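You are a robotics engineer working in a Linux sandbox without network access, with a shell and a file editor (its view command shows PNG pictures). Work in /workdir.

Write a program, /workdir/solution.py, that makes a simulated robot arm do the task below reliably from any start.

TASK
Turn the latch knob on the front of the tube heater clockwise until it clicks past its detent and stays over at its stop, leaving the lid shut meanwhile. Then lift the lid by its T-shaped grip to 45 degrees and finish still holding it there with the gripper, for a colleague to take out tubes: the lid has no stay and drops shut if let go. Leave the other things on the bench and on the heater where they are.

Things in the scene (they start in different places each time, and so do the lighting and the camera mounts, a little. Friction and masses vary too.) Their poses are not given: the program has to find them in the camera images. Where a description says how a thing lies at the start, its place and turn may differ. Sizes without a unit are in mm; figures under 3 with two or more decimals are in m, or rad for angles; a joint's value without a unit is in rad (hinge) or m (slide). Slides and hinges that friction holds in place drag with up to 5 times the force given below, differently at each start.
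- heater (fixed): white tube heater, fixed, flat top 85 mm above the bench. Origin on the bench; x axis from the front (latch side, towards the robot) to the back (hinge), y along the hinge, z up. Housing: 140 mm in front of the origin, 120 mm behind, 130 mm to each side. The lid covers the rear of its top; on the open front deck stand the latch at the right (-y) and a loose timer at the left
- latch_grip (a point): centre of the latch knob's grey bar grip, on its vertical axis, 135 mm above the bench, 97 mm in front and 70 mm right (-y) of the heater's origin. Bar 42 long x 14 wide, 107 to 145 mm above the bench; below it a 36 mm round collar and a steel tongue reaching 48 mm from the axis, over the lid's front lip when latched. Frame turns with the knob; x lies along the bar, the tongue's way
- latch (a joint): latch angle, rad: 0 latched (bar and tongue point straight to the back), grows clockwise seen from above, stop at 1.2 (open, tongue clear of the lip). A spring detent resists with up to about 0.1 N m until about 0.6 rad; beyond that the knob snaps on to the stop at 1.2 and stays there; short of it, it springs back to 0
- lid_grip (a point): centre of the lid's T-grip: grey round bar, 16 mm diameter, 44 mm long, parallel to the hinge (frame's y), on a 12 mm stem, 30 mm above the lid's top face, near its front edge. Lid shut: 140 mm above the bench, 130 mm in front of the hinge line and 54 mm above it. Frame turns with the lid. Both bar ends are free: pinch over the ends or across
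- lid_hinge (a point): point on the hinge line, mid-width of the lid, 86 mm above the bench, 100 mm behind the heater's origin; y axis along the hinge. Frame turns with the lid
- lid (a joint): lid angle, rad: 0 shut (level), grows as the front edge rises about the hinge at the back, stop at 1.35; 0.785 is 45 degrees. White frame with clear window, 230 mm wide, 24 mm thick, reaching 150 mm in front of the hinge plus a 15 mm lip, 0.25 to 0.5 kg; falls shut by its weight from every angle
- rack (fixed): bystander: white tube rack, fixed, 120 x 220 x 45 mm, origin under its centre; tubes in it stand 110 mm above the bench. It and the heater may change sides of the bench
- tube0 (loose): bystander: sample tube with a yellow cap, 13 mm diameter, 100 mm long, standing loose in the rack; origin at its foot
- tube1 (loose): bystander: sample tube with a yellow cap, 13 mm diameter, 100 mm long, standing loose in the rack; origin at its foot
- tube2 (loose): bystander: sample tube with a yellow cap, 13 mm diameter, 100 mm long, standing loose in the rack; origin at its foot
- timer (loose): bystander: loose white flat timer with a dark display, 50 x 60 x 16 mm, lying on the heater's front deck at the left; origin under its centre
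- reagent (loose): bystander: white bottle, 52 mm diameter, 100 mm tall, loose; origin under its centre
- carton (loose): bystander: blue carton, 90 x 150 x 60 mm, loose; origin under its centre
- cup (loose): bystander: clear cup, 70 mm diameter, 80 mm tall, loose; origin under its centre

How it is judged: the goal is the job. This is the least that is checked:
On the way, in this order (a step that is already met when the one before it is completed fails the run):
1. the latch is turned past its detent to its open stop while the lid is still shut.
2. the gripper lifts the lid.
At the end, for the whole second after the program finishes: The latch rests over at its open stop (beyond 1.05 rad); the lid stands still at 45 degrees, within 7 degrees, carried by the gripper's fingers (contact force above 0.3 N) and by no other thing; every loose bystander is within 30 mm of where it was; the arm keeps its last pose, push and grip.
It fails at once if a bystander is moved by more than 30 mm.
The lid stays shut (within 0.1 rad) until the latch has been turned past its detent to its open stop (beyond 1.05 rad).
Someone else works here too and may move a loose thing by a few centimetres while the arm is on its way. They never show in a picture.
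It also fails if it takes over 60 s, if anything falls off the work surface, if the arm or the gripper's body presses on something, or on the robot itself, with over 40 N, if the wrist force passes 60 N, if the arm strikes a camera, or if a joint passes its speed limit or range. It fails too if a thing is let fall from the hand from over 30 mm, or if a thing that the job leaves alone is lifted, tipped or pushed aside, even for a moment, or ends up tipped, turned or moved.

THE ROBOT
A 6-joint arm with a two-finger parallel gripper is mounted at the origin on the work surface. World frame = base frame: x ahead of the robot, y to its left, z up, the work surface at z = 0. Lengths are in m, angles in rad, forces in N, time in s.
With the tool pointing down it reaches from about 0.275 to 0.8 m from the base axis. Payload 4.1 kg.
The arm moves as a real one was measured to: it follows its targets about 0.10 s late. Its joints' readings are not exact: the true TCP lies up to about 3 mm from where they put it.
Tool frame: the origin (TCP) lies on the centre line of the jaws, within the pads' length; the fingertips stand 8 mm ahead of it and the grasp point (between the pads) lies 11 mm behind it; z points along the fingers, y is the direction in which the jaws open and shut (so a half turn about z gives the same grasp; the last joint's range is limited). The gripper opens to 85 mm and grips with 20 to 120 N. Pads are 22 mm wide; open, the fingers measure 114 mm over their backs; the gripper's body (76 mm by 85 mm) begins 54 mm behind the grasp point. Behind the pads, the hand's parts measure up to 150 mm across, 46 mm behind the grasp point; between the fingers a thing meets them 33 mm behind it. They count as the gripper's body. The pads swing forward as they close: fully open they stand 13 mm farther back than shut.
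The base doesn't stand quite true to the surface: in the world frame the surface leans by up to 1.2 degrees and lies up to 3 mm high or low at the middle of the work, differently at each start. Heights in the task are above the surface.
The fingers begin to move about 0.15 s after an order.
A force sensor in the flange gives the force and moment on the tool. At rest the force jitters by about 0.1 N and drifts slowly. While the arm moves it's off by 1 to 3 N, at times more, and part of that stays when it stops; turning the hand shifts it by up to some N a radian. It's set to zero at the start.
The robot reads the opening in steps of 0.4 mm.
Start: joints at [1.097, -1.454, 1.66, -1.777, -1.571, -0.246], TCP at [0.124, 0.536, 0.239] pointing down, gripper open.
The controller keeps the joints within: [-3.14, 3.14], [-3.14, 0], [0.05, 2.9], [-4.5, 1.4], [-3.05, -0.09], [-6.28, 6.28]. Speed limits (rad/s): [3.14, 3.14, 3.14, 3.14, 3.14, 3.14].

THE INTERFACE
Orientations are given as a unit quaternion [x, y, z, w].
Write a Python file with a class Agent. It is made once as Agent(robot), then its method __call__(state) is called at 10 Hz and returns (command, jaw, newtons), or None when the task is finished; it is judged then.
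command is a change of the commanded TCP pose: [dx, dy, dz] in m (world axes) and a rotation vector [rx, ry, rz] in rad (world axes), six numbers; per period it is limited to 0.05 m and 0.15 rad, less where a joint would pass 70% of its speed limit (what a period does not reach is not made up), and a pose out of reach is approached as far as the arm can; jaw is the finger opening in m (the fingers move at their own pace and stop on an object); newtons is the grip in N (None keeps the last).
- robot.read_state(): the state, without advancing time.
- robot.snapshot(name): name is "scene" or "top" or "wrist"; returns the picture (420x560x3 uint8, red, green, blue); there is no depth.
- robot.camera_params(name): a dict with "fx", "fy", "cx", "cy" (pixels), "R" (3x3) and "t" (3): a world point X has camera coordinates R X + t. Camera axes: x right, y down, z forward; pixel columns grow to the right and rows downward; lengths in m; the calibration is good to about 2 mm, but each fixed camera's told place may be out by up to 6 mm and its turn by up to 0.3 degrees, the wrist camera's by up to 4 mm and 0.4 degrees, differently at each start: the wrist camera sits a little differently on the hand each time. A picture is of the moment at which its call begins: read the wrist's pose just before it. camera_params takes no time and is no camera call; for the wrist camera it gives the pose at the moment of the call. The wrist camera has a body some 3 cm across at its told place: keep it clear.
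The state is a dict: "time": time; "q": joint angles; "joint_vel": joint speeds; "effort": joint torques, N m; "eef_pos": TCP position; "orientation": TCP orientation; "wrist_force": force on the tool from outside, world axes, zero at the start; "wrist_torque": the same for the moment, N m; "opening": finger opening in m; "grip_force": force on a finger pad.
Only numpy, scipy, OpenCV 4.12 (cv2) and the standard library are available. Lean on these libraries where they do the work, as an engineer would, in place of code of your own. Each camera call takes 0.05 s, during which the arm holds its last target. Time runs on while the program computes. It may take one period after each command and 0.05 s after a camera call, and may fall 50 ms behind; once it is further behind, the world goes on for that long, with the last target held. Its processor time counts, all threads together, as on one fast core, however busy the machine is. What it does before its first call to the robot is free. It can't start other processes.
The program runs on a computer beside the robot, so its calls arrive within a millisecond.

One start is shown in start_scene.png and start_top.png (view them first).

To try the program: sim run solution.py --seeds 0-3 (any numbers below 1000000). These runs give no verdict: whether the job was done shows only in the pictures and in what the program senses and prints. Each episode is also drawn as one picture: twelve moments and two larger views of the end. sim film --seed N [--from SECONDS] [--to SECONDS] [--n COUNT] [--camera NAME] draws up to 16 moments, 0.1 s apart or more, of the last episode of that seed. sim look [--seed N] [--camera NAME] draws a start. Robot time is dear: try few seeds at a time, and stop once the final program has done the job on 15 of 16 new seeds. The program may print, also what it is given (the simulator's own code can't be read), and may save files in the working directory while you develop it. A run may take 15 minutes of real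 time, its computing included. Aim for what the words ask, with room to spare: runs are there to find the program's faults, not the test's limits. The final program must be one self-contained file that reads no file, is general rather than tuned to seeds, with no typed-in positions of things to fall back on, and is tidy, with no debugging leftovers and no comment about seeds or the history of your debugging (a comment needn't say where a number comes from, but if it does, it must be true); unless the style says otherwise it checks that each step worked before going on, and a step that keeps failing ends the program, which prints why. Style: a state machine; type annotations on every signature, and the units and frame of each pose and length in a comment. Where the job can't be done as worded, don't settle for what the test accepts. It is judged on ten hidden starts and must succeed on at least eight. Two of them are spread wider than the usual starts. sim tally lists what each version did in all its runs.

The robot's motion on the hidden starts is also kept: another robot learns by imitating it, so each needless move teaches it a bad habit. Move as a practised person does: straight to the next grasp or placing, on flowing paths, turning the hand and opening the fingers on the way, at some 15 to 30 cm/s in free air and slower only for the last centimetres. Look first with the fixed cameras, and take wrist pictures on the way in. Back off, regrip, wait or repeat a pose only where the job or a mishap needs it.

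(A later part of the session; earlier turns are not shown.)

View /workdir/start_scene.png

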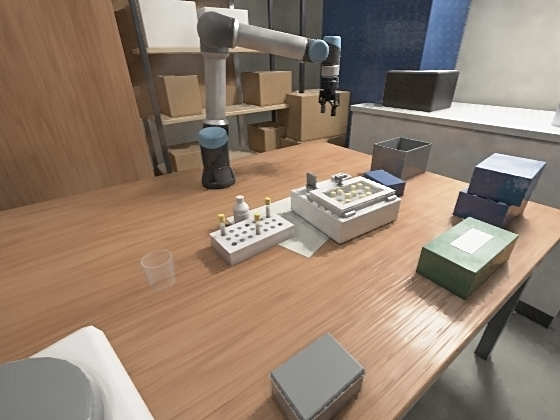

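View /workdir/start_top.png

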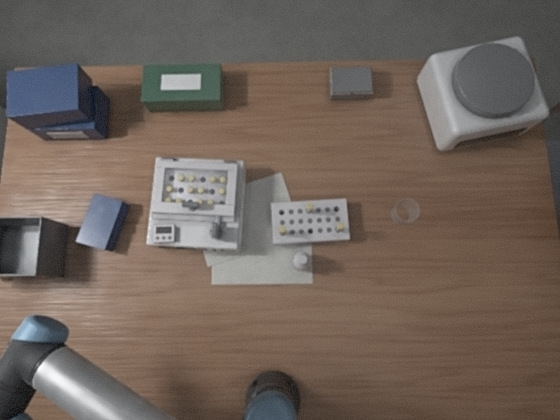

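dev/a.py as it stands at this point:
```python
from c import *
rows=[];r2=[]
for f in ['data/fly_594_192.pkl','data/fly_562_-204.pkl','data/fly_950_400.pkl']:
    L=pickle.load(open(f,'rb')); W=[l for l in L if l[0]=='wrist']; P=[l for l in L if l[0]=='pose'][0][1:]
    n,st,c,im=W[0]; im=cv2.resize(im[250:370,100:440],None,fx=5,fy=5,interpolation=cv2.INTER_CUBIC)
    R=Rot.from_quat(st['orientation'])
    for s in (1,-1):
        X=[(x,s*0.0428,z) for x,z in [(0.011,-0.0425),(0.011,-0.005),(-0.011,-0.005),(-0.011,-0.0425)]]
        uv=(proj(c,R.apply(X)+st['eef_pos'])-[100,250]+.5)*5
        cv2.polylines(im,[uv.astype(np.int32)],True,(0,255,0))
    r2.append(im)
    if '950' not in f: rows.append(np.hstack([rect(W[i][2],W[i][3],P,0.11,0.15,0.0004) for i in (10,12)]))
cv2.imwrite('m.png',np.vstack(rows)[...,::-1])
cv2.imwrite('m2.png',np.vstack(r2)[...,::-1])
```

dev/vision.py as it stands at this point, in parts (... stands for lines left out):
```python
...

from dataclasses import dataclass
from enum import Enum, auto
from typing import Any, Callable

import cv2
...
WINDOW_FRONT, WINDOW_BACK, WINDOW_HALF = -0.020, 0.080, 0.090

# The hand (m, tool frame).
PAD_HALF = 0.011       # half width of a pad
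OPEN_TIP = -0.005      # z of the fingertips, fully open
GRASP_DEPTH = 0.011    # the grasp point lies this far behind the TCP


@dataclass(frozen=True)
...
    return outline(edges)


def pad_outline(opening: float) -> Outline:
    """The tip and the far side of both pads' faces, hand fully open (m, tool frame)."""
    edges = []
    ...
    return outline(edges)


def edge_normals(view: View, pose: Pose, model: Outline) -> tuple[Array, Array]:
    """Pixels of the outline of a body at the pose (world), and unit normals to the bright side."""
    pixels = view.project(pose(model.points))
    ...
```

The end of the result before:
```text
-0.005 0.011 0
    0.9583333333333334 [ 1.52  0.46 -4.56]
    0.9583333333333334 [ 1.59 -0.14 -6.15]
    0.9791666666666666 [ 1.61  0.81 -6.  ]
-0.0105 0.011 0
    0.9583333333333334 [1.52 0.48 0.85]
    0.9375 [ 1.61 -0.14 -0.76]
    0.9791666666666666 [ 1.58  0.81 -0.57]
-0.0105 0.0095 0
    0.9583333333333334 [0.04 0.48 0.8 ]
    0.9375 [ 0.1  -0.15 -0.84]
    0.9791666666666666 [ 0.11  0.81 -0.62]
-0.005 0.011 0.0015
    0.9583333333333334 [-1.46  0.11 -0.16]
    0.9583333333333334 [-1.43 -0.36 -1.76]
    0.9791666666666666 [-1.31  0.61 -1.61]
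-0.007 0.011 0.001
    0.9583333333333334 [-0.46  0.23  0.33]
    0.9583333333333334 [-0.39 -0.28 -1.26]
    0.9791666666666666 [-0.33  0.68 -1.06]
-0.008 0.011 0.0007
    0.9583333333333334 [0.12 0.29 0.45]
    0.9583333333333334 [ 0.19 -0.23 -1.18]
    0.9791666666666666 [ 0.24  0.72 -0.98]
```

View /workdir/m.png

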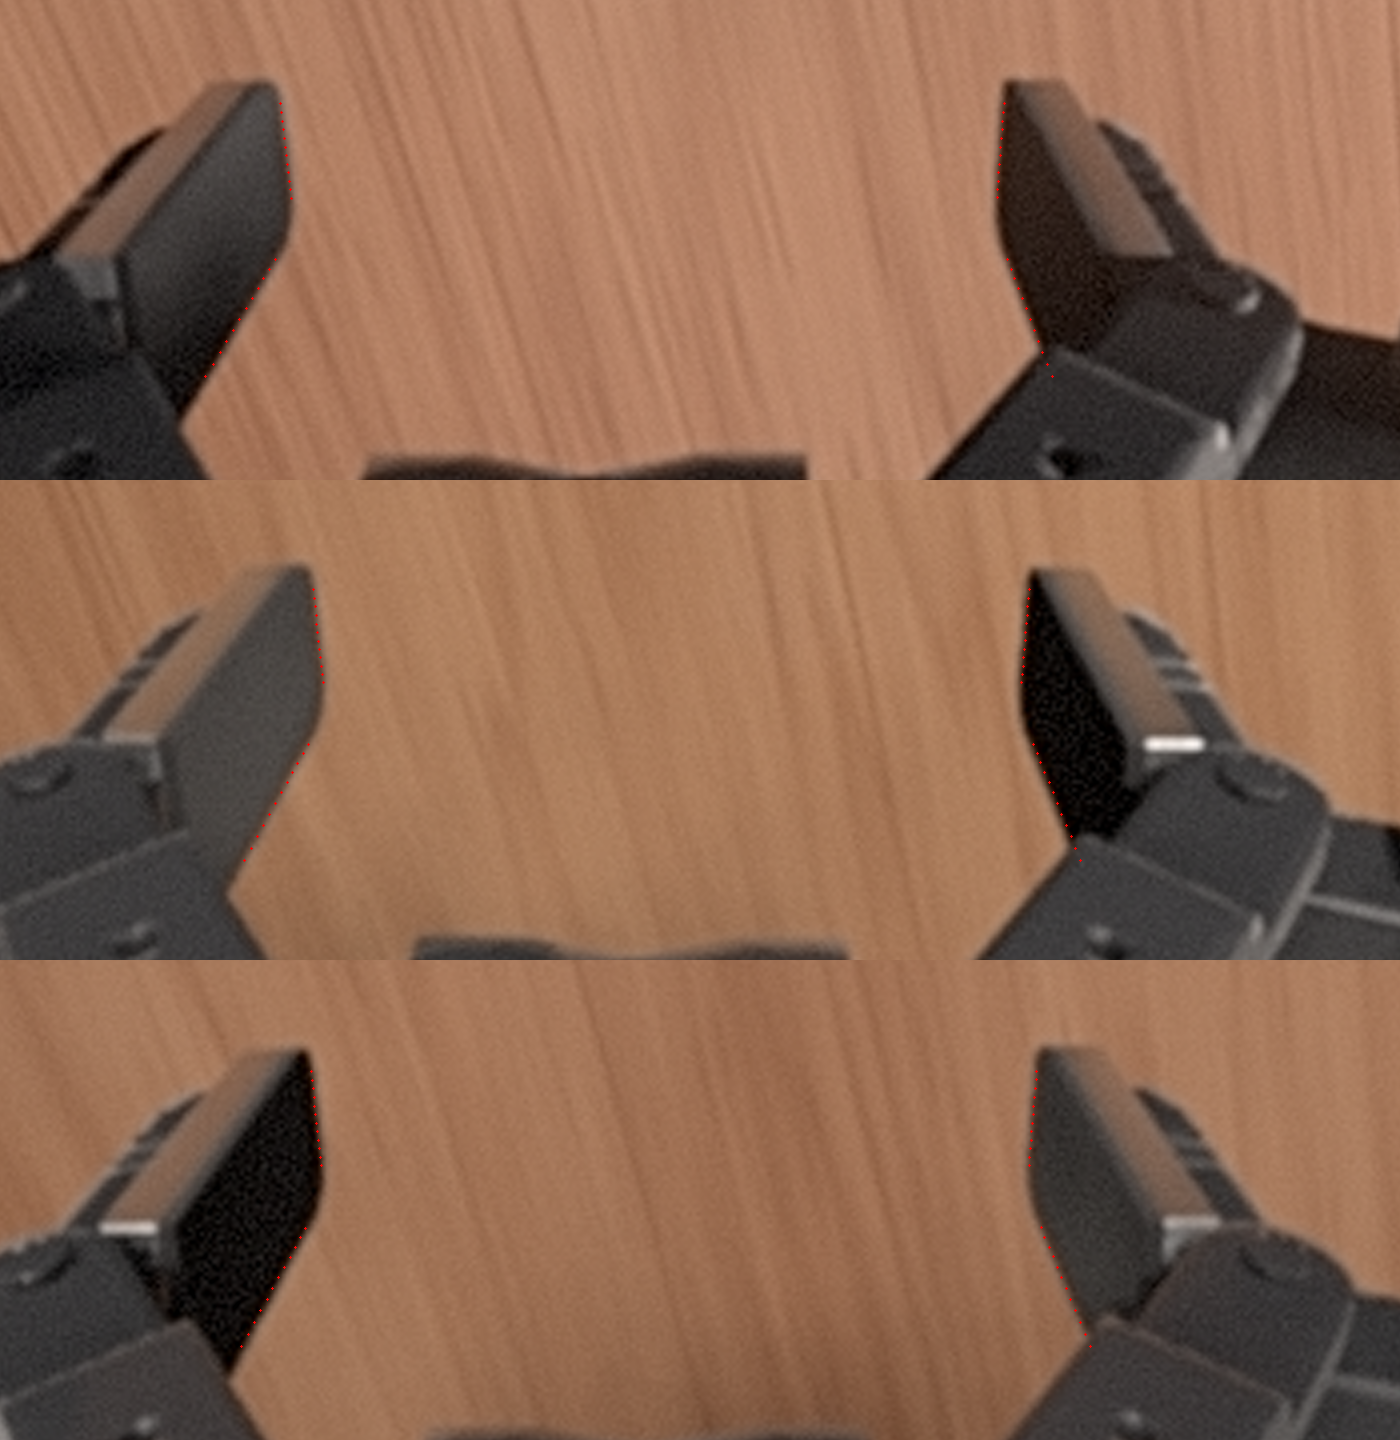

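```bash
cd /workdir; python3 - <<'E'
s=open('dev/vision.py').read()
s=s.replace('''PAD_HALF = 0.011       # half width of a pad
OPEN_TIP = -0.005      # z of the fingertips, fully open
GRASP_DEPTH = 0.011    # the grasp point lies this far behind the TCP
''','''OPEN_PAD = np.array([0.011, 0.0435, -0.0085])  # tip corner of a fully open pad, as pictured
TCP_BELOW = np.array([0.0, 0.0, -0.009])       # heater frame: TCP from the centre of what it grips

# The job.
LATCH_TURN = 1.18   # rad: a hair short of the stop, onto which the spring takes the knob
LATCH_OPEN = 1.05   # rad: beyond this the latch is over
LID_OPEN = np.pi / 4
LATCH_JAW, GRIP_JAW = 0.040, 0.066        # m: openings on the way in
LATCH_SQUEEZE, GRIP_SQUEEZE = 40.0, 30.0  # N
MAX_FORCE = 30.0    # N on the tool: more than this and a move is broken off
MIN_SUPPORT = 0.75  # share of an outline that must lie on edges for a fit to count
ATTEMPTS = 3

# Motion.
PERIOD = 0.1
TRAVEL_SPEED, TURN_SPEED, LIFT_SPEED = 0.28, 0.24, 0.10  # m/s
ACCELERATION = 0.6  # m/s^2
TURN_LENGTH = 0.2   # m of path that a radian of the hand's turn counts as
GIVE = 2e-5         # m per N and period by which the hand yields to a force
DEAD_BAND = 3.0     # N: the force sensor's error while the arm moves
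''')
a=s.index("def pad_outline"); b=s.index("def edge_normals")
s=s[:a]+'''def pad_outline() -> Outline:
    """The tip and the far side of both pads' faces, hand fully open (m, tool frame)."""
    half, gap, tip = OPEN_PAD
    edges = []
    for s in (1, -1):
        edges += [
            ((0.006, s * gap, tip), (-0.007, s * gap, tip), (0, -s, 0), 12),
            ((-half, s * gap, tip - 0.006), (-half, s * gap, tip - 0.023), (0, -s, 0), 12),
        ]
    return outline(edges)


'''+s[b:]
s=s.replace("from typing import Any, Callable","from typing import Any, Generator")
s+='''

# ---------------------------------------------------------------- paths
# A waypoint is [x, y, z, yaw]: the TCP (m) and the turn (rad) of the hand, which points
# down, in the heater frame.  At yaw 0 the jaws travel along the hinge.

def waypoint(tcp: ArrayLike, yaw: float = 0.0, up: float = 0.0) -> Array:
    """The waypoint `up` (m) above a TCP position (m, heater frame)."""
    return np.r_[np.add(tcp, (0, 0, up)), yaw]


def hand_pose(point: Array) -> Pose:
    """The tool's pose at a waypoint, in the heater frame."""
    return Pose(point[:3], Rotation.from_euler("xz", (np.pi, point[3])))


def grip_centre(lid_angle: ArrayLike) -> Array:
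    """The T-grip's centre (m, heater frame) at each lid angle (rad)."""
    return HINGE + Rotation.from_rotvec(np.multiply.outer(lid_angle, (0, 1, 0))).apply(GRIP - HINGE)


def spline(*controls: Array) -> Array:
    """A flowing curve of waypoints from the first control waypoint to the last."""
    degree = min(3, len(controls) - 1)
    knots = np.pad(np.linspace(0, 1, len(controls) - degree + 1), degree, mode="edge")
    return BSpline(knots, np.array(controls), degree)(np.linspace(0, 1, 400))


def timed(curve: Array, speed: float, landing: bool = False) -> Array:
    """A waypoint for each period along a curve, from rest to rest at up to `speed` (m/s).
    A landing takes its last centimetres slowly."""
    lengths = np.linalg.norm(np.diff(curve, axis=0) * (1, 1, 1, TURN_LENGTH), axis=1) + 1e-9
    done = np.cumsum(lengths) - lengths / 2
    left = lengths.sum() - done
    speeds = np.minimum(speed, np.sqrt(2 * ACCELERATION * np.minimum(done, left)))
    if landing:
        speeds = np.minimum(speeds, 0.04 + 2.5 * left)
    times = np.r_[0, np.cumsum(lengths / speeds)]
    ticks = np.linspace(0, times[-1], int(np.ceil(times[-1] / PERIOD)) + 1)[1:]
    return np.column_stack([np.interp(ticks, times, column) for column in curve.T])


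# ---------------------------------------------------------------- the state machine

class Phase(Enum):
    LOCATE = auto()
    REACH_LATCH = auto()
    GRIP_LATCH = auto()
    TURN_LATCH = auto()
    RELEASE_LATCH = auto()
    REACH_GRIP = auto()
    GRIP_LID = auto()
    LIFT_LID = auto()
    HOLD_LID = auto()
    LOWER_LID = auto()
    BACK_OFF = auto()
    DONE = auto()


class StepFailed(Exception):
    """A step did not have its effect."""


Moves = Generator[Command, None, None]
Step = Generator[Command, None, Phase]  # yields a command each period, returns the next phase


class Agent:
    """Each phase is a method that yields commands, checks its result and names the next phase."""

    def __init__(self, robot: Any) -> None:
        cv2.setNumThreads(1)
        self.robot = robot
        self.state: State = robot.read_state()
        self.target = self.measured()      # commanded tool pose, world
        self.heater = self.target          # best estimate of the heater's pose, world; set by LOCATE
        self.frame = self.target           # follows that estimate smoothly; carries the waypoints
        self.camera_shift = np.zeros(3)    # m, tool frame: correction of the wrist camera's place
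        self.force_zero = np.zeros(3)      # N, world
        self.jaw, self.squeeze = LATCH_JAW, LATCH_SQUEEZE
        self.latch_open = False
        self.lid_angle = 0.0               # rad, as commanded
        self.commands = self.run()

    def __call__(self, state: State) -> Command | None:
        self.state = state
        return next(self.commands, None)

    def run(self) -> Moves:
        """Go through the phases; after a failure recover and try again, a few times."""
        steps = {  # phase: (what it does, where to go on if it fails)
            Phase.LOCATE: (self.locate, Phase.LOCATE),
            Phase.REACH_LATCH: (self.reach_latch, Phase.BACK_OFF),
            Phase.GRIP_LATCH: (self.grip_latch, Phase.BACK_OFF),
            Phase.TURN_LATCH: (self.turn_latch, Phase.BACK_OFF),
            Phase.RELEASE_LATCH: (self.release_latch, Phase.BACK_OFF),
            Phase.REACH_GRIP: (self.reach_grip, Phase.BACK_OFF),
            Phase.GRIP_LID: (self.grip_lid, Phase.BACK_OFF),
            Phase.LIFT_LID: (self.lift_lid, Phase.LOWER_LID),
            Phase.HOLD_LID: (self.hold_lid, Phase.LOWER_LID),
            Phase.LOWER_LID: (self.lower_lid, Phase.DONE),
            Phase.BACK_OFF: (self.back_off, Phase.BACK_OFF),
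        }
        phase, failures = Phase.LOCATE, 0
        while phase is not Phase.DONE:
            step, recovery = steps[phase]
            try:
                phase = yield from step()
            except StepFailed as reason:
                failures += 1
                print(f"{phase.name} failed: {reason}")
                if failures == ATTEMPTS or recovery is Phase.DONE:
                    print("Giving up: the job is not done.")
                    return
                phase = recovery

    # ---- phases

    def locate(self) -> Step:
        """Find the heater from above, and the wrist camera's true place from the pads it sees."""
        top = self.picture("top")
        spread = np.array([0.01, 0.01, 0.001, 0.002, 0.002, 0.06])
        heater, support = max((fit_heater(top, guess, spread, 3) for guess in heater_candidates(top, 3)),
                              key=lambda fit: fit[1])
        if support < MIN_SUPPORT:
            yield self.command(self.target, jaw=self.state["opening"])
            raise StepFailed("no heater in the top picture")
        self.heater = self.frame = heater

        hand = self.measured()
        seen, support = fit_outline(self.picture("wrist"), hand, pad_outline(),
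                                    np.repeat((0.004, 1e-6), 3), 18)
        shift = -hand.inv()(seen.pos)
        if support >= MIN_SUPPORT and np.linalg.norm(shift) < 0.01:
            self.camera_shift = shift
        return Phase.REACH_LATCH

    def reach_latch(self) -> Step:
        """Swing round the base and come down over the latch bar, looking on the way in."""
        start, goal = self.here(), waypoint(LATCH + TCP_BELOW)
        above = waypoint(goal[:3], up=0.16)
        ends = np.array([self.target.pos, self.frame(above[:3])])  # m, world
        middle = ends.mean(axis=0)
        middle[:2] *= np.linalg.norm(ends[:, :2], axis=1).mean() / np.linalg.norm(middle[:2])
        curve = spline(start, waypoint(self.frame.inv()(middle), start[3] / 3), above,
                       waypoint(goal[:3], up=0.06), goal)

        self.jaw, self.squeeze = LATCH_JAW, LATCH_SQUEEZE
        looks, seen = [0.17, 0.11], False  # m from the goal
        for point in timed(curve, TRAVEL_SPEED, landing=True):
            distance = np.linalg.norm((point - goal)[:3])
            if distance > 0.06:
                self.force_zero = self.state["wrist_force"]
                if looks and distance < looks[0] and self.refine(self.picture("wrist")):
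                    looks, seen = looks[1:], True
            elif not seen:
                raise StepFailed("the wrist camera did not make out the lid")
            yield self.follow(point)
            self.check_force()
        return Phase.GRIP_LATCH

    def grip_latch(self) -> Step:
        yield from self.pinch(2 * LATCH_HALF[1], "the latch bar")
        return Phase.TURN_LATCH

    def turn_latch(self) -> Step:
        """Turn the hand clockwise about the latch's axis, yielding sideways."""
        start = self.here()
        path = timed(spline(start, waypoint(start[:3], -LATCH_TURN)), TURN_SPEED)
        for point in path:
            self.give_way(except_along=(0, 0, 1))
            yield self.follow(point)
            self.check_force()
        self.check_held(2 * LATCH_HALF[1], "the latch bar")
        return Phase.RELEASE_LATCH

    def release_latch(self) -> Step:
        yield from self.let_go(GRIP_JAW, clear=2 * LATCH_HALF[1] + 0.004)
        if abs(self.target.change_to(self.measured())[5]) > LATCH_TURN - LATCH_OPEN:
            raise StepFailed("the hand did not complete the turn")
        return Phase.REACH_GRIP

    def reach_grip(self) -> Step:
        """Rise off the latch, see that it stays over, and come down over the T-grip's ends."""
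        start, goal = self.here(), waypoint(GRIP + TCP_BELOW)
        over = np.r_[start[:2], max(start[2], goal[2] + 0.06), start[3]]
        curve = spline(start, (start + over) / 2, over, waypoint(goal[:3], up=0.06),
                       waypoint(goal[:3], up=0.03), goal)
        self.jaw, self.squeeze = GRIP_JAW, GRIP_SQUEEZE
        self.force_zero = self.state["wrist_force"]
        for point in timed(curve, TRAVEL_SPEED, landing=True):
            if not self.latch_open and self.here()[2] > LATCH_TOP + 0.01:
                self.see_latch(self.picture("wrist"))
                if not self.latch_open:
                    raise StepFailed("the latch did not stay over")
            yield self.follow(point)
            self.check_force()
        return Phase.GRIP_LID

    def grip_lid(self) -> Step:
        yield from self.pinch(2 * GRIP_HALF, "the T-grip")
        return Phase.LIFT_LID

    def lift_lid(self) -> Step:
        yield from self.swing_lid(LID_OPEN, lifting=True)
        return Phase.HOLD_LID

    def hold_lid(self) -> Step:
        """Come to rest, and see that the T-grip is held where an open lid has it."""
        for _ in range(3):
            yield self.command(self.target)
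        self.check_held(2 * GRIP_HALF, "the T-grip")
        error = np.linalg.norm(self.frame.inv()(self.measured().pos) - TCP_BELOW - grip_centre(LID_OPEN))
        if error > 0.008:
            raise StepFailed(f"the hand is {1000 * error:.0f} mm from where the open lid needs it")
        print("Done: the latch is open and the lid is held at 45 degrees.")
        return Phase.DONE

    def lower_lid(self) -> Step:
        """Set the lid down before letting go of it."""
        yield from self.swing_lid(0.0, lifting=False)
        return Phase.BACK_OFF

    def back_off(self) -> Step:
        """Let go, rise to where lid and latch are in view, and see what is left to do."""
        jaw = max(self.jaw, self.state["opening"] + 0.02)
        yield from self.let_go(min(jaw, 0.085), clear=min(jaw, 0.085) - 0.005)
        self.target = self.measured()
        start, lookout = self.here(), waypoint(LATCH, up=0.15)
        over = np.r_[start[:2], lookout[2], start[3]]
        for point in timed(spline(start, (start + over) / 2, over, lookout), TRAVEL_SPEED):
            yield self.follow(point)
        view = self.picture("wrist")
        if not self.refine(view):
            raise StepFailed("the wrist camera did not make out the lid")
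        self.see_latch(view)
        return Phase.REACH_GRIP if self.latch_open else Phase.REACH_LATCH

    # ---- moves

    def pinch(self, width: float, name: str) -> Moves:
        """Close on a thing of this width (m), letting it centre the hand."""
        self.jaw, previous = 0.0, np.inf
        for _ in range(20):
            opening = self.state["opening"]
            if opening > width + 0.008:
                self.force_zero = self.state["wrist_force"]
            elif previous - opening < 0.0005 and self.state["grip_force"] > self.squeeze / 2:
                break
            previous, point = opening, self.here()
            self.give_way(except_along=(0, 0, 1))
            yield self.follow(point)
        self.check_held(width, name)

    def let_go(self, jaw: float, clear: float) -> Moves:
        """Start opening to `jaw` (m) and wait until the opening is past `clear` (m)."""
        self.jaw = jaw
        for _ in range(15):
            yield self.command(self.target)
            if self.state["opening"] > clear:
                return
        raise StepFailed("the fingers did not open")

    def swing_lid(self, to_angle: float, lifting: bool) -> Moves:
        """Carry the T-grip along its arc to a lid angle (rad).  The hand stays upright while the
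        bar pivots between the pads, and yields across the arc."""
        angles = np.linspace(self.lid_angle, to_angle, 100)
        arc = grip_centre(angles)
        offset = self.here() - waypoint(arc[0])
        for point in timed(np.c_[arc, np.zeros(len(arc))], LIFT_SPEED):
            self.lid_angle = angles[np.linalg.norm(arc - point[:3], axis=1).argmin()]
            self.give_way(except_along=np.cross((0, 1, 0), point[:3] - HINGE))
            yield self.follow(point + offset)
            if lifting:
                self.check_force()
                self.check_held(2 * GRIP_HALF, "the T-grip")

    def follow(self, point: Array) -> Command:
        """The command that takes the hand to a waypoint."""
        self.frame = self.frame.moved(0.4 * self.frame.change_to(self.heater))
        return self.command(self.frame * hand_pose(point))

    def command(self, pose: Pose, jaw: float | None = None) -> Command:
        """The command that takes the tool to a pose (world)."""
        change, self.target = self.target.change_to(pose), pose
        return change, self.jaw if jaw is None else jaw, self.squeeze

    def give_way(self, except_along: ArrayLike) -> None:
        """Shift the heater's estimate with the force on the hand, save along one direction
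        (heater frame): a held thing that pushes on the hand is not quite where it was thought."""
        axis = self.frame.rot.apply(except_along / np.linalg.norm(except_along))
        force = self.state["wrist_force"] - self.force_zero
        force = force - axis * (force @ axis)
        shift = np.r_[GIVE * force * (1 - DEAD_BAND / max(np.linalg.norm(force), DEAD_BAND)), 0, 0, 0]
        self.heater, self.frame = self.heater.moved(shift), self.frame.moved(shift)

    # ---- senses

    def measured(self) -> Pose:
        """The tool's pose as the joints give it, world."""
        return Pose(np.array(self.state["eef_pos"]), Rotation.from_quat(self.state["orientation"]))

    def here(self) -> Array:
        """The waypoint of the commanded pose."""
        pose = self.frame.inv() * self.target
        x_axis = pose.rot.apply((1, 0, 0))
        return waypoint(pose.pos, np.arctan2(x_axis[1], x_axis[0]))

    def picture(self, name: str) -> View:
        params = self.robot.camera_params(name)
        rgb = self.robot.snapshot(name)
        matrix = np.array([[params["fx"], 0, params["cx"]], [0, params["fy"], params["cy"]], [0, 0, 1]])
        camera = Pose(np.asarray(params["t"]), Rotation.from_matrix(params["R"])).inv()
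        if name == "wrist":
            camera = Pose(camera.pos + self.measured().rot.apply(self.camera_shift), camera.rot)
        return View(rgb, matrix, camera)

    def refine(self, view: View) -> bool:
        """Improve the heater's estimate from a wrist picture; False if the fit is not believable."""
        heater, support = fit_heater(view, self.heater, np.array([0.01, 0.01, 0.005, 0.01, 0.01, 0.02]), 20)
        if support < MIN_SUPPORT or np.linalg.norm(heater(LATCH) - self.heater(LATCH)) > 0.03:
            return False
        self.heater = heater
        return True

    def see_latch(self, view: View) -> None:
        self.latch_open = True

    def check_force(self) -> None:
        force = np.linalg.norm(self.state["wrist_force"] - self.force_zero)
        if force > MAX_FORCE:
            raise StepFailed(f"the hand met {force:.0f} N")

    def check_held(self, width: float, name: str) -> None:
        """See that the fingers press on a thing of this width (m)."""
        opening = self.state["opening"]
        if abs(opening - width) > 0.004 or self.state["grip_force"] < 5.0:
            raise StepFailed(f"{name} is not held (opening {1000 * opening:.0f} mm)")
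'''
open('solution.py','w').write(s)
E
cat > dev/logger.py <<'E'

import pickle, os
np.set_printoptions(suppress=True,linewidth=200,precision=2)
Base=Agent
class Agent(Base):
    def __init__(s,r):
        s.L={'steps':[],'views':[]}; super().__init__(r)
    def picture(s,n):
        v=super().picture(n); s.L['views'].append((n,s.state['time'],v.rgb,v.matrix,v.camera.pos,v.camera.rot.as_quat(),s.heater.pos,s.heater.rot.as_quat())); return v
    def refine(s,v):
        o=s.heater; ok=super().refine(v)
        print('refine',round(s.state['time'],2),ok,'dlatch',(s.heater(LATCH)-o(LATCH))*1e3,s.heater.rot.as_euler('xyz',degrees=True)); return ok
    def __call__(s,st):
        c=super().__call__(st)
        g=s.commands.gi_yieldfrom if c is not None else None
        s.L['steps'].append((g.__name__ if g else 'end',st,c,s.here(),s.force_zero,s.frame.pos,s.frame.rot.as_quat(),s.target.pos))
        if c is None:
            s.picture('wrist'); s.picture('scene')
            name='run_%.0f_%.0f'%tuple(s.L['steps'][0][5][:2]*1e3)
            print(name,'shift',s.camera_shift*1e3)
            pickle.dump(s.L,open('/workdir/data/%s.pkl'%name,'wb'))
        return c
E
cat > dev/clear.py <<'E'
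import sys; sys.path.insert(0,'.')
from solution import *
np.set_printoptions(suppress=True,precision=3)
start,goal=waypoint(LATCH+TCP_BELOW,-1.18),waypoint(GRIP+TCP_BELOW)
over = np.r_[start[:2], max(start[2], goal[2] + 0.06), start[3]]
print(timed(spline(start, (start + over) / 2, over, waypoint(goal[:3], up=0.06),waypoint(goal[:3], up=0.03), goal),.28,True))
E
python3 dev/clear.py
cat solution.py dev/logger.py > dev/run.py; sim run dev/run.py --seeds 0-1
```

```text
[[-0.097 -0.07   0.13  -1.18 ]
 [-0.097 -0.07   0.139 -1.179]
 [-0.097 -0.07   0.154 -1.172]
 [-0.094 -0.067  0.172 -1.122]
 [-0.087 -0.06   0.182 -1.011]
 [-0.08  -0.053  0.186 -0.886]
 [-0.073 -0.045  0.188 -0.76 ]
 [-0.066 -0.038  0.189 -0.634]
 [-0.059 -0.03   0.189 -0.508]
 [-0.052 -0.023  0.188 -0.382]
 [-0.045 -0.015  0.185 -0.256]
 [-0.039 -0.009  0.181 -0.151]
 [-0.034 -0.004  0.175 -0.072]
 [-0.031 -0.001  0.166 -0.024]
 [-0.03  -0.     0.155 -0.006]
 [-0.03  -0.     0.147 -0.001]
 [-0.03  -0.     0.14  -0.   ]
 [-0.03  -0.     0.134 -0.   ]
 [-0.03   0.     0.131  0.   ]]
seed 0: ran (11.47 s, 0.38 s of it while the program computed)
  peaks (forces smoothed over 0.04 s; joint_speed as a share of its limit): {'wrist_N': 31.49, 'joint_speed': 0.37}
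  printed:
    refine 2.48 False dlatch [0. 0. 0.] [  0.     0.   -17.02]
    refine 2.62 True dlatch [-4.67 -0.78  0.06] [  0.04   0.11 -17.26]
    refine 2.98 True dlatch [-1.09  1.9   7.13] [  0.09   0.09 -17.15]
    Done: the latch is open and the lid is held at 45 degrees.
    run_598_194 shift [ 3.58 -2.26 -1.9 ]
seed 1: ran (12.63 s, 0.38 s of it while the program computed)
  peaks (forces smoothed over 0.04 s; joint_speed as a share of its limit): {'wrist_N': 8.35, 'joint_speed': 0.37}
  printed:
    refine 3.78 True dlatch [ 6.5  -8.09  1.92] [-0.07  0.08 15.12]
    refine 4.13 True dlatch [0.63 0.54 0.44] [ 0.01  0.09 15.07]
    Done: the latch is open and the lid is held at 45 degrees.
    run_561_-202 shift [ 2.98  1.53 -2.59]
seed 0 drawn, picture: /workdir/pics/film_10_0.png
seed 1 drawn, picture: /workdir/pics/film_10_1.png
2 run
```

View /workdir/pics/film_10_0.png

```bash
cd /workdir; cat > dev/dump.py <<'E'
import pickle,sys,numpy as np,cv2
from scipy.spatial.transform import Rotation as R
np.set_printoptions(suppress=True,linewidth=200,precision=1,sign=' ',floatmode='fixed')
for f in sys.argv[1:]:
    L=pickle.load(open(f,'rb')); pp=None
    for n,st,c,here,f0,fp,fq,tp in L['steps']:
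        r=R.from_quat(fq).inv(); v=0 if pp is None else np.linalg.norm(st['eef_pos']-pp['eef_pos'])/(st['time']-pp['time']); pp=st
        print('%5.2f %-13s'%(st['time'],n),r.apply(st['eef_pos']-fp)*1e3,'yaw %.2f v %.2f'%(here[3],v),'F',r.apply(st['wrist_force']-f0),'Tz %.2f'%st['wrist_torque'][2],'op %.1f g %.0f'%(st['opening']*1e3,st['grip_force']),fp*1e3)
E
python3 dev/dump.py data/run_598_194.pkl; python3 -c "
import pickle,cv2,numpy as np
o=[]
for f in ['data/run_598_194.pkl','data/run_561_-202.pkl']:
    V=[v[2] for v in pickle.load(open(f,'rb'))['views'] if v[0]=='wrist'][-4:]
    o.append(np.hstack(V))
cv2.imwrite('m.png',np.vstack(o)[...,::-1])"
```

View /workdir/m.png

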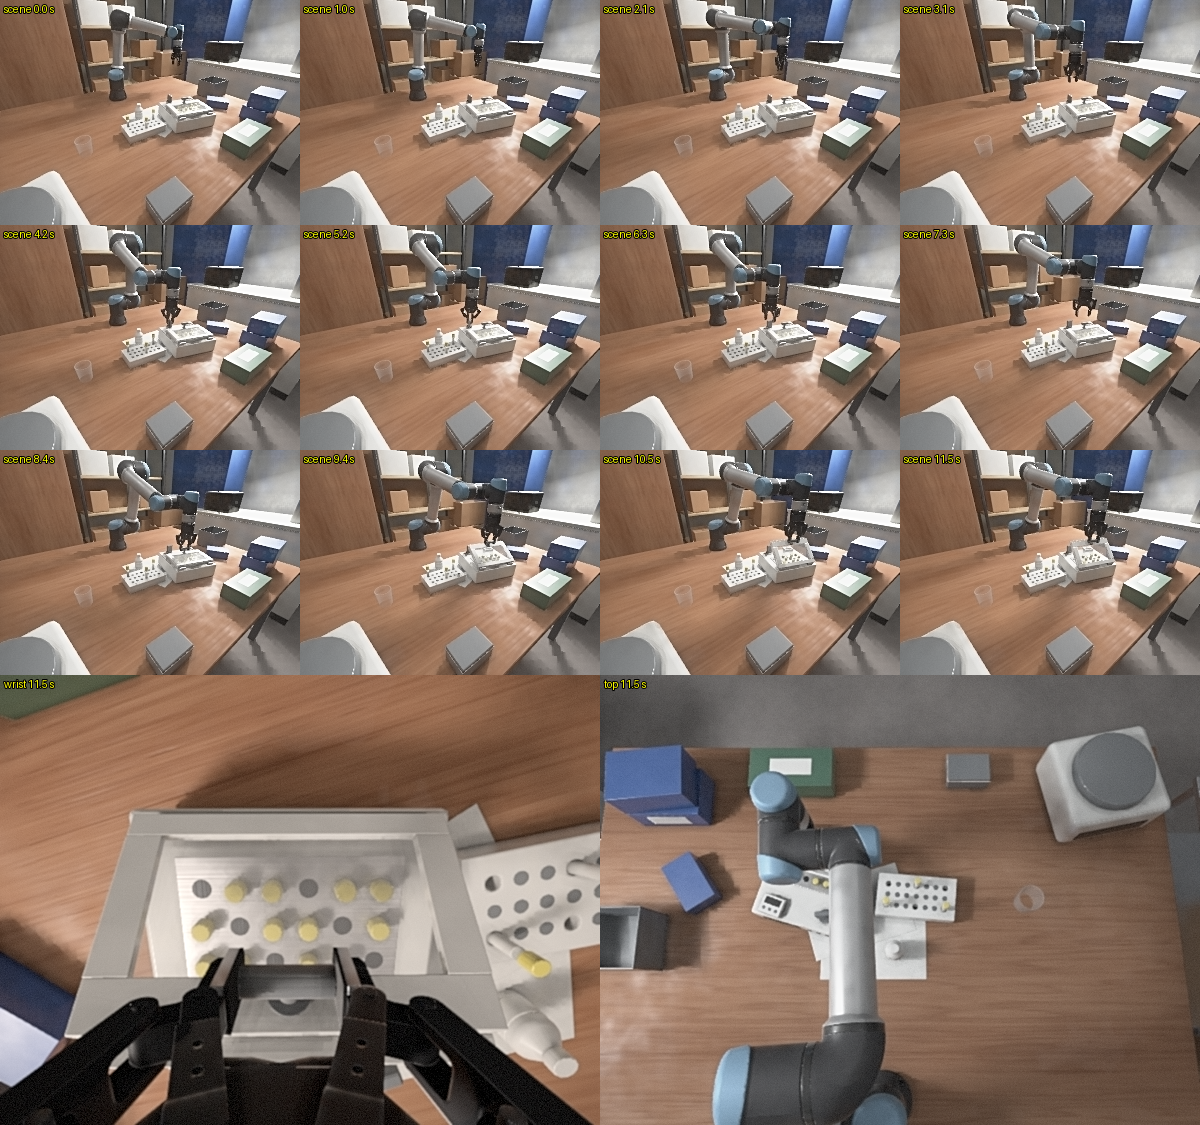

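```text
 0.00 reach_latch   [-553.1  188.3  239.3] yaw 1.62 v 0.00 F [ 0.0  0.0  0.0] Tz 0.00 op 85.6 g 0 [598.0 193.9  -0.0]
 0.57 reach_latch   [-552.1  188.0  239.4] yaw 1.59 v 0.00 F [ 0.0  0.0  0.0] Tz -0.01 op 85.6 g 0 [598.0 193.9  -0.0]
 0.68 reach_latch   [-547.6  186.8  239.8] yaw 1.53 v 0.05 F [ 0.0  0.0  0.0] Tz -0.00 op 80.0 g 0 [598.0 193.9  -0.0]
 0.78 reach_latch   [-539.1  184.6  240.5] yaw 1.46 v 0.09 F [ 0.0  0.0  0.0] Tz 0.00 op 66.2 g 0 [598.0 193.9  -0.0]
 0.88 reach_latch   [-526.3  181.1  241.7] yaw 1.38 v 0.13 F [ 0.0  0.0  0.0] Tz -0.00 op 51.7 g 0 [598.0 193.9  -0.0]
 0.97 reach_latch   [-509.5  176.4  243.3] yaw 1.30 v 0.18 F [ 0.0  0.0  0.0] Tz -0.01 op 40.2 g 0 [598.0 193.9  -0.0]
 1.07 reach_latch   [-489.9  170.5  245.1] yaw 1.21 v 0.21 F [ 0.0  0.0  0.0] Tz 0.00 op 40.2 g 0 [598.0 193.9  -0.0]
 1.18 reach_latch   [-469.5  164.1  247.0] yaw 1.13 v 0.21 F [ 0.0  0.0  0.0] Tz -0.01 op 40.2 g 0 [598.0 193.9  -0.0]
 1.27 reach_latch   [-449.1  157.2  248.9] yaw 1.05 v 0.22 F [ 0.0  0.0  0.0] Tz -0.01 op 40.2 g 0 [598.0 193.9  -0.0]
 1.38 reach_latch   [-428.6  150.0  250.7] yaw 0.97 v 0.22 F [ 0.0  0.0  0.0] Tz -0.01 op 40.2 g 0 [598.0 193.9  -0.0]
 1.48 reach_latch   [-408.1  142.2  252.6] yaw 0.89 v 0.22 F [ 0.0  0.0  0.0] Tz -0.01 op 40.2 g 0 [598.0 193.9  -0.0]
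 1.57 reach_latch   [-387.7  134.0  254.4] yaw 0.81 v 0.22 F [ 0.0  0.0  0.0] Tz -0.03 op 40.2 g 0 [598.0 193.9  -0.0]
 1.68 reach_latch   [-367.3  125.3  256.1] yaw 0.73 v 0.22 F [ 0.0  0.0  0.0] Tz -0.03 op 40.2 g 0 [598.0 193.9  -0.0]
 1.77 reach_latch   [-346.9  116.0  257.9] yaw 0.66 v 0.22 F [ 0.0  0.0  0.0] Tz -0.03 op 40.2 g 0 [598.0 193.9  -0.0]
 1.88 reach_latch   [-326.6  106.1  259.5] yaw 0.58 v 0.23 F [ 0.0  0.0  0.0] Tz -0.04 op 40.2 g 0 [598.0 193.9  -0.0]
 1.98 reach_latch   [-306.3   95.6  261.0] yaw 0.51 v 0.23 F [ 0.0  0.0  0.0] Tz -0.05 op 40.2 g 0 [598.0 193.9  -0.0]
 2.08 reach_latch   [-286.1   84.4  262.3] yaw 0.44 v 0.23 F [ 0.0  0.0  0.0] Tz -0.03 op 40.2 g 0 [598.0 193.9  -0.0]
 2.17 reach_latch   [-266.0   72.4  263.4] yaw 0.38 v 0.23 F [ 0.0  0.0  0.0] Tz -0.05 op 40.2 g 0 [598.0 193.9  -0.0]
 2.27 reach_latch   [-246.1   59.6  264.3] yaw 0.32 v 0.24 F [ 0.0  0.0  0.0] Tz -0.04 op 40.2 g 0 [598.0 193.9  -0.0]
 2.38 reach_latch   [-226.3   45.8  264.7] yaw 0.26 v 0.24 F [ 0.0  0.0  0.0] Tz -0.05 op 40.2 g 0 [598.0 193.9  -0.0]
 2.48 reach_latch   [-206.9   31.1  264.4] yaw 0.20 v 0.24 F [ 0.0  0.0  0.0] Tz -0.06 op 40.2 g 0 [598.0 193.9  -0.0]
 2.62 reach_latch   [-184.1   14.4  263.0] yaw 0.15 v 0.18 F [ 0.0  0.0  0.0] Tz -0.06 op 40.2 g 0 [596.1 193.4  -0.0]
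 2.77 reach_latch   [-164.9   -1.9  260.3] yaw 0.10 v 0.17 F [ 0.0  0.0  0.0] Tz -0.07 op 40.2 g 0 [594.9 193.2  -0.1]
 2.88 reach_latch   [-149.1  -17.3  255.8] yaw 0.06 v 0.22 F [ 0.0  0.0  0.0] Tz -0.08 op 40.2 g 0 [594.3 193.0  -0.1]
 2.98 reach_latch   [-131.8  -34.4  244.5] yaw 0.03 v 0.25 F [ 0.0  0.0  0.0] Tz -0.08 op 40.2 g 0 [ 593.4  193.8    2.8]
 3.12 reach_latch   [-114.9  -51.5  228.0] yaw 0.01 v 0.18 F [ 0.0  0.0  0.0] Tz -0.07 op 40.2 g 0 [ 592.9  194.3    4.5]
 3.23 reach_latch   [-105.7  -60.5  211.0] yaw 0.00 v 0.20 F [ 1.0 -2.2  1.0] Tz -0.08 op 40.2 g 0 [ 592.6  194.6    5.6]
 3.33 reach_latch   [-100.3  -66.2  191.6] yaw 0.00 v 0.20 F [ 1.9 -1.7 -1.1] Tz -0.08 op 40.2 g 0 [ 592.4  194.7    6.2]
 3.42 reach_latch   [-98.1 -68.6 174.7] yaw 0.00 v 0.17 F [ 0.2 -1.4 -0.5] Tz -0.09 op 40.2 g 0 [ 592.3  194.8    6.6]
 3.52 reach_latch   [-97.3 -69.6 160.9] yaw 0.00 v 0.14 F [ 0.9 -0.3 -1.5] Tz -0.08 op 40.2 g 0 [ 592.3  194.9    6.8]
 3.62 reach_latch   [-97.1 -69.9 150.0] yaw 0.00 v 0.11 F [ 0.3 -1.5 -1.7] Tz -0.09 op 40.2 g 0 [ 592.2  194.9    6.9]
 3.73 reach_latch   [-97.0 -70.0 141.4] yaw 0.00 v 0.08 F [-0.4 -1.2 -1.0] Tz -0.09 op 40.2 g 0 [ 592.2  195.0    7.0]
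 3.83 reach_latch   [-97.0 -70.0 134.7] yaw 0.00 v 0.07 F [ 0.7 -0.9 -0.5] Tz -0.08 op 40.2 g 0 [ 592.2  195.0    7.1]
 3.92 grip_latch    [-97.0 -70.0 129.5] yaw 0.00 v 0.05 F [ 0.0  0.0  0.0] Tz -0.08 op 40.2 g 0 [ 592.2  195.0    7.1]
 4.03 grip_latch    [-97.1 -70.0 126.6] yaw 0.00 v 0.03 F [ 0.0  0.0  0.0] Tz -0.08 op 40.2 g 0 [ 592.2  195.0    7.1]
 4.12 grip_latch    [-97.0 -70.0 126.0] yaw 0.00 v 0.01 F [ 0.0  0.0  0.0] Tz -0.08 op 34.2 g 0 [ 592.2  195.0    7.1]
 4.22 grip_latch    [-97.0 -70.0 126.0] yaw 0.00 v 0.00 F [-0.8 -1.5  3.8] Tz -0.07 op 19.3 g 3 [ 592.2  195.0    7.1]
 4.33 grip_latch    [-96.6 -71.4 126.3] yaw 0.00 v 0.02 F [ -7.2 -27.7  12.9] Tz -0.02 op 13.4 g 42 [ 591.9  194.5    7.1]
 4.42 turn_latch    [-96.5 -71.1 126.3] yaw -0.02 v 0.00 F [ -6.2 -25.2  11.7] Tz -0.01 op 13.4 g 41 [ 591.7  194.2    7.1]
 4.53 turn_latch    [-96.5 -70.9 126.2] yaw -0.06 v 0.00 F [ -3.8 -20.9   9.7] Tz 0.06 op 13.4 g 41 [ 591.5  193.8    7.1]
 4.62 turn_latch    [-96.5 -70.7 126.3] yaw -0.14 v 0.00 F [ -1.9 -17.7   7.4] Tz 0.06 op 13.4 g 41 [ 591.4  193.6    7.1]
 4.72 turn_latch    [-96.6 -70.6 126.2] yaw -0.24 v 0.00 F [ -0.4 -14.1   5.5] Tz 0.06 op 13.4 g 41 [ 591.3  193.3    7.1]
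 4.83 turn_latch    [-96.6 -70.4 126.2] yaw -0.36 v 0.00 F [  0.6 -12.1   3.8] Tz 0.05 op 13.4 g 41 [ 591.3  193.2    7.1]
 4.92 turn_latch    [-96.6 -70.4 126.3] yaw -0.47 v 0.00 F [  0.9 -10.2   3.7] Tz 0.03 op 13.4 g 41 [ 591.2  193.0    7.1]
 5.03 turn_latch    [-96.7 -70.3 126.2] yaw -0.59 v 0.00 F [  1.1 -10.0   3.3] Tz -0.01 op 13.4 g 41 [ 591.2  192.9    7.1]
 5.12 turn_latch    [-96.6 -70.2 126.2] yaw -0.71 v 0.00 F [-0.4 -9.8  2.0] Tz -0.04 op 13.4 g 41 [ 591.1  192.8    7.1]
 5.22 turn_latch    [-96.7 -70.1 126.2] yaw -0.82 v 0.00 F [ 1.7 -8.6  2.4] Tz -0.05 op 13.4 g 40 [ 591.1  192.6    7.1]
 5.33 turn_latch    [-96.7 -70.0 126.2] yaw -0.94 v 0.00 F [-0.3 -7.6  0.4] Tz -0.07 op 13.4 g 40 [ 591.1  192.6    7.1]
 5.42 turn_latch    [-96.7 -70.0 126.2] yaw -1.04 v 0.00 F [-0.3 -7.8  1.2] Tz -0.11 op 13.4 g 40 [ 591.1  192.5    7.1]
 5.53 turn_latch    [-96.7 -69.9 126.2] yaw -1.12 v 0.00 F [-0.4 -7.5  2.1] Tz -0.13 op 13.4 g 40 [ 591.0  192.4    7.1]
 5.62 turn_latch    [-96.7 -69.8 126.2] yaw -1.16 v 0.00 F [-1.2 -5.8  0.4] Tz -0.14 op 13.4 g 40 [ 591.0  192.3    7.1]
 5.72 turn_latch    [-96.7 -69.8 126.2] yaw -1.18 v 0.00 F [ 0.3 -5.9  1.4] Tz -0.16 op 13.4 g 40 [ 591.0  192.3    7.1]
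 5.83 release_latch [-96.7 -69.8 126.2] yaw -1.18 v 0.00 F [-1.2 -5.2 -0.0] Tz -0.16 op 13.4 g 40 [ 591.0  192.3    7.1]
 5.92 release_latch [-96.7 -69.8 126.2] yaw -1.18 v 0.00 F [-0.5 -5.0  0.3] Tz -0.17 op 13.4 g 40 [ 591.0  192.3    7.1]
 6.03 reach_grip    [-97.0 -70.0 126.0] yaw -1.18 v 0.00 F [ 0.0  0.0  0.0] Tz -0.13 op 19.3 g 0 [ 591.0  192.3    7.1]
 6.12 reach_grip    [-97.1 -70.0 126.9] yaw -1.18 v 0.01 F [ 0.0 -0.2 -0.7] Tz -0.12 op 34.2 g 0 [ 591.0  192.3    7.1]
 6.22 reach_grip    [-97.1 -70.0 131.4] yaw -1.17 v 0.05 F [-0.3 -1.9 -1.0] Tz -0.13 op 49.1 g 0 [ 591.0  192.3    7.1]
 6.33 reach_grip    [-97.0 -69.8 141.2] yaw -1.12 v 0.10 F [-0.5 -1.2  0.1] Tz -0.12 op 63.6 g 0 [ 591.0  192.3    7.1]
 6.42 reach_grip    [-95.9 -68.8 155.9] yaw -1.01 v 0.15 F [-1.2 -0.9 -1.2] Tz -0.12 op 65.8 g 0 [ 591.0  192.3    7.1]
 6.58 reach_grip    [-92.2 -65.1 173.2] yaw -0.89 v 0.12 F [-0.5 -1.0 -0.4] Tz -0.12 op 65.8 g 0 [ 591.0  192.3    7.1]
 6.67 reach_grip    [-86.5 -59.2 181.2] yaw -0.76 v 0.11 F [ 0.7 -0.3  0.9] Tz -0.13 op 65.8 g 0 [ 591.0  192.3    7.1]
 6.78 reach_grip    [-79.6 -52.0 185.8] yaw -0.63 v 0.11 F [ 1.3  0.1  0.3] Tz -0.12 op 65.8 g 0 [ 591.0  192.3    7.1]
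 6.88 reach_grip    [-72.6 -44.6 188.0] yaw -0.51 v 0.10 F [ 2.8  0.9  1.4] Tz -0.12 op 65.8 g 0 [ 591.0  192.3    7.1]
 6.97 reach_grip    [-65.4 -37.1 188.9] yaw -0.38 v 0.10 F [ 2.6  2.3  1.0] Tz -0.11 op 65.8 g 0 [ 591.0  192.3    7.1]
 7.08 reach_grip    [-58.3 -29.6 188.7] yaw -0.26 v 0.10 F [ 3.4  2.7  1.3] Tz -0.11 op 65.8 g 0 [ 591.0  192.3    7.1]
 7.17 reach_grip    [-51.1 -22.1 187.5] yaw -0.15 v 0.10 F [ 2.7  4.0  0.4] Tz -0.10 op 65.8 g 0 [ 591.0  192.3    7.1]
 7.28 reach_grip    [-44.2 -15.0 184.9] yaw -0.07 v 0.10 F [ 4.2  3.7 -0.6] Tz -0.11 op 65.8 g 0 [ 591.0  192.3    7.1]
 7.38 reach_grip    [-38.4  -8.9 180.6] yaw -0.02 v 0.09 F [ 4.8  5.4  0.5] Tz -0.09 op 65.8 g 0 [ 591.0  192.3    7.1]
 7.47 reach_grip    [-34.1  -4.4 173.9] yaw -0.01 v 0.09 F [ 4.0  6.2  0.7] Tz -0.09 op 65.8 g 0 [ 591.0  192.3    7.1]
 7.58 reach_grip    [-31.6  -1.7 164.6] yaw -0.00 v 0.10 F [ 4.5  6.6 -0.7] Tz -0.09 op 65.8 g 0 [ 591.0  192.3    7.1]
 7.67 reach_grip    [-30.5  -0.5 154.8] yaw -0.00 v 0.10 F [ 3.0  6.0 -0.0] Tz -0.08 op 65.8 g 0 [ 591.0  192.3    7.1]
 7.78 reach_grip    [-30.2  -0.1 146.4] yaw -0.00 v 0.08 F [ 3.8  6.9  0.1] Tz -0.08 op 65.8 g 0 [ 591.0  192.3    7.1]
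 7.88 reach_grip    [-30.1  -0.0 139.6] yaw 0.00 v 0.07 F [ 4.1  6.8  0.4] Tz -0.09 op 65.8 g 0 [ 591.0  192.3    7.1]
 7.97 grip_lid      [-30.0  -0.0 134.5] yaw 0.00 v 0.05 F [ 0.0  0.0  0.0] Tz -0.09 op 65.8 g 0 [ 591.0  192.3    7.1]
 8.07 grip_lid      [-30.1  -0.0 131.5] yaw 0.00 v 0.03 F [ 0.0  0.0  0.0] Tz -0.09 op 65.8 g 0 [ 591.0  192.3    7.1]
 8.18 grip_lid      [-30.0  -0.0 131.0] yaw 0.00 v 0.01 F [ 0.0  0.0  0.0] Tz -0.08 op 60.3 g 0 [ 591.0  192.3    7.1]
 8.28 grip_lid      [-30.0  -0.0 131.0] yaw 0.00 v 0.00 F [ 0.2 -1.1  1.9] Tz -0.08 op 45.4 g 2 [ 591.0  192.3    7.1]
 8.38 grip_lid      [-30.0   0.7 131.4] yaw 0.00 v 0.01 F [-0.3  5.0  1.9] Tz -0.10 op 43.2 g 34 [ 591.0  192.3    7.1]
 8.47 lift_lid      [-30.0   0.6 131.4] yaw 0.00 v 0.00 F [-0.4  4.7  2.9] Tz -0.11 op 43.2 g 35 [ 591.0  192.4    7.1]
 8.57 lift_lid      [-29.8   0.5 131.9] yaw 0.00 v 0.01 F [ 0.9  5.2 -4.5] Tz -0.11 op 43.2 g 34 [ 591.0  192.4    7.1]
 8.68 lift_lid      [-28.3   0.4 135.5] yaw 0.00 v 0.04 F [ 0.5  4.9 -7.2] Tz -0.10 op 43.2 g 34 [ 591.1  192.4    7.1]
 8.78 lift_lid      [-24.8   0.4 142.5] yaw -0.00 v 0.08 F [-0.9  4.3 -5.7] Tz -0.08 op 43.2 g 34 [ 591.1  192.5    7.1]
 8.88 lift_lid      [-20.2   0.4 150.5] yaw -0.00 v 0.09 F [-4.3  2.8 -5.9] Tz -0.06 op 43.2 g 34 [ 591.1  192.5    7.1]
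 8.97 lift_lid      [-14.9   0.4 158.4] yaw 0.00 v 0.09 F [-3.9  0.9 -3.0] Tz -0.07 op 43.2 g 34 [ 591.1  192.5    7.1]
 9.07 lift_lid      [ -9.2   0.4 166.0] yaw 0.00 v 0.10 F [-5.1  1.3 -3.0] Tz -0.06 op 43.2 g 34 [ 591.1  192.5    7.1]
 9.18 lift_lid      [ -2.9   0.4 173.1] yaw 0.00 v 0.10 F [-5.5  1.8 -1.9] Tz -0.06 op 43.2 g 34 [ 591.1  192.5    7.1]
 9.28 lift_lid      [   3.9    0.4  179.8] yaw 0.00 v 0.10 F [-5.8  2.0 -1.2] Tz -0.06 op 43.2 g 34 [ 591.1  192.5    7.1]
 9.38 lift_lid      [  11.1    0.4  186.1] yaw 0.00 v 0.10 F [-6.0  1.6 -1.3] Tz -0.05 op 43.2 g 34 [ 591.1  192.5    7.1]
 9.47 lift_lid      [  18.7    0.4  191.8] yaw 0.00 v 0.10 F [-4.8  1.4 -0.9] Tz -0.07 op 43.2 g 34 [ 591.1  192.5    7.1]
 9.57 lift_lid      [  26.6    0.5  197.1] yaw 0.00 v 0.10 F [-5.7  2.3 -0.9] Tz -0.05 op 43.2 g 34 [ 591.1  192.5    7.1]
 9.68 lift_lid      [  34.8    0.5  201.7] yaw 0.00 v 0.09 F [-4.9  1.4  0.4] Tz -0.08 op 43.2 g 34 [ 591.1  192.5    7.1]
 9.78 hold_lid      [  41.6    0.5  205.1] yaw 0.00 v 0.08 F [-5.3  2.6  0.7] Tz -0.08 op 43.2 g 34 [ 591.1  192.5    7.1]
 9.88 hold_lid      [  45.0    0.5  206.7] yaw 0.00 v 0.04 F [-5.1  3.4  0.8] Tz -0.07 op 43.2 g 34 [ 591.1  192.5    7.1]
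 9.97 hold_lid      [  45.6    0.6  206.9] yaw 0.00 v 0.01 F [-5.4  2.4  0.9] Tz -0.09 op 43.2 g 34 [ 591.1  192.5    7.1]
10.07 end           [  45.6    0.6  206.9] yaw 0.00 v 0.00 F [-5.5  2.4  0.8] Tz -0.09 op 43.2 g 34 [ 591.1  192.5    7.1]
```

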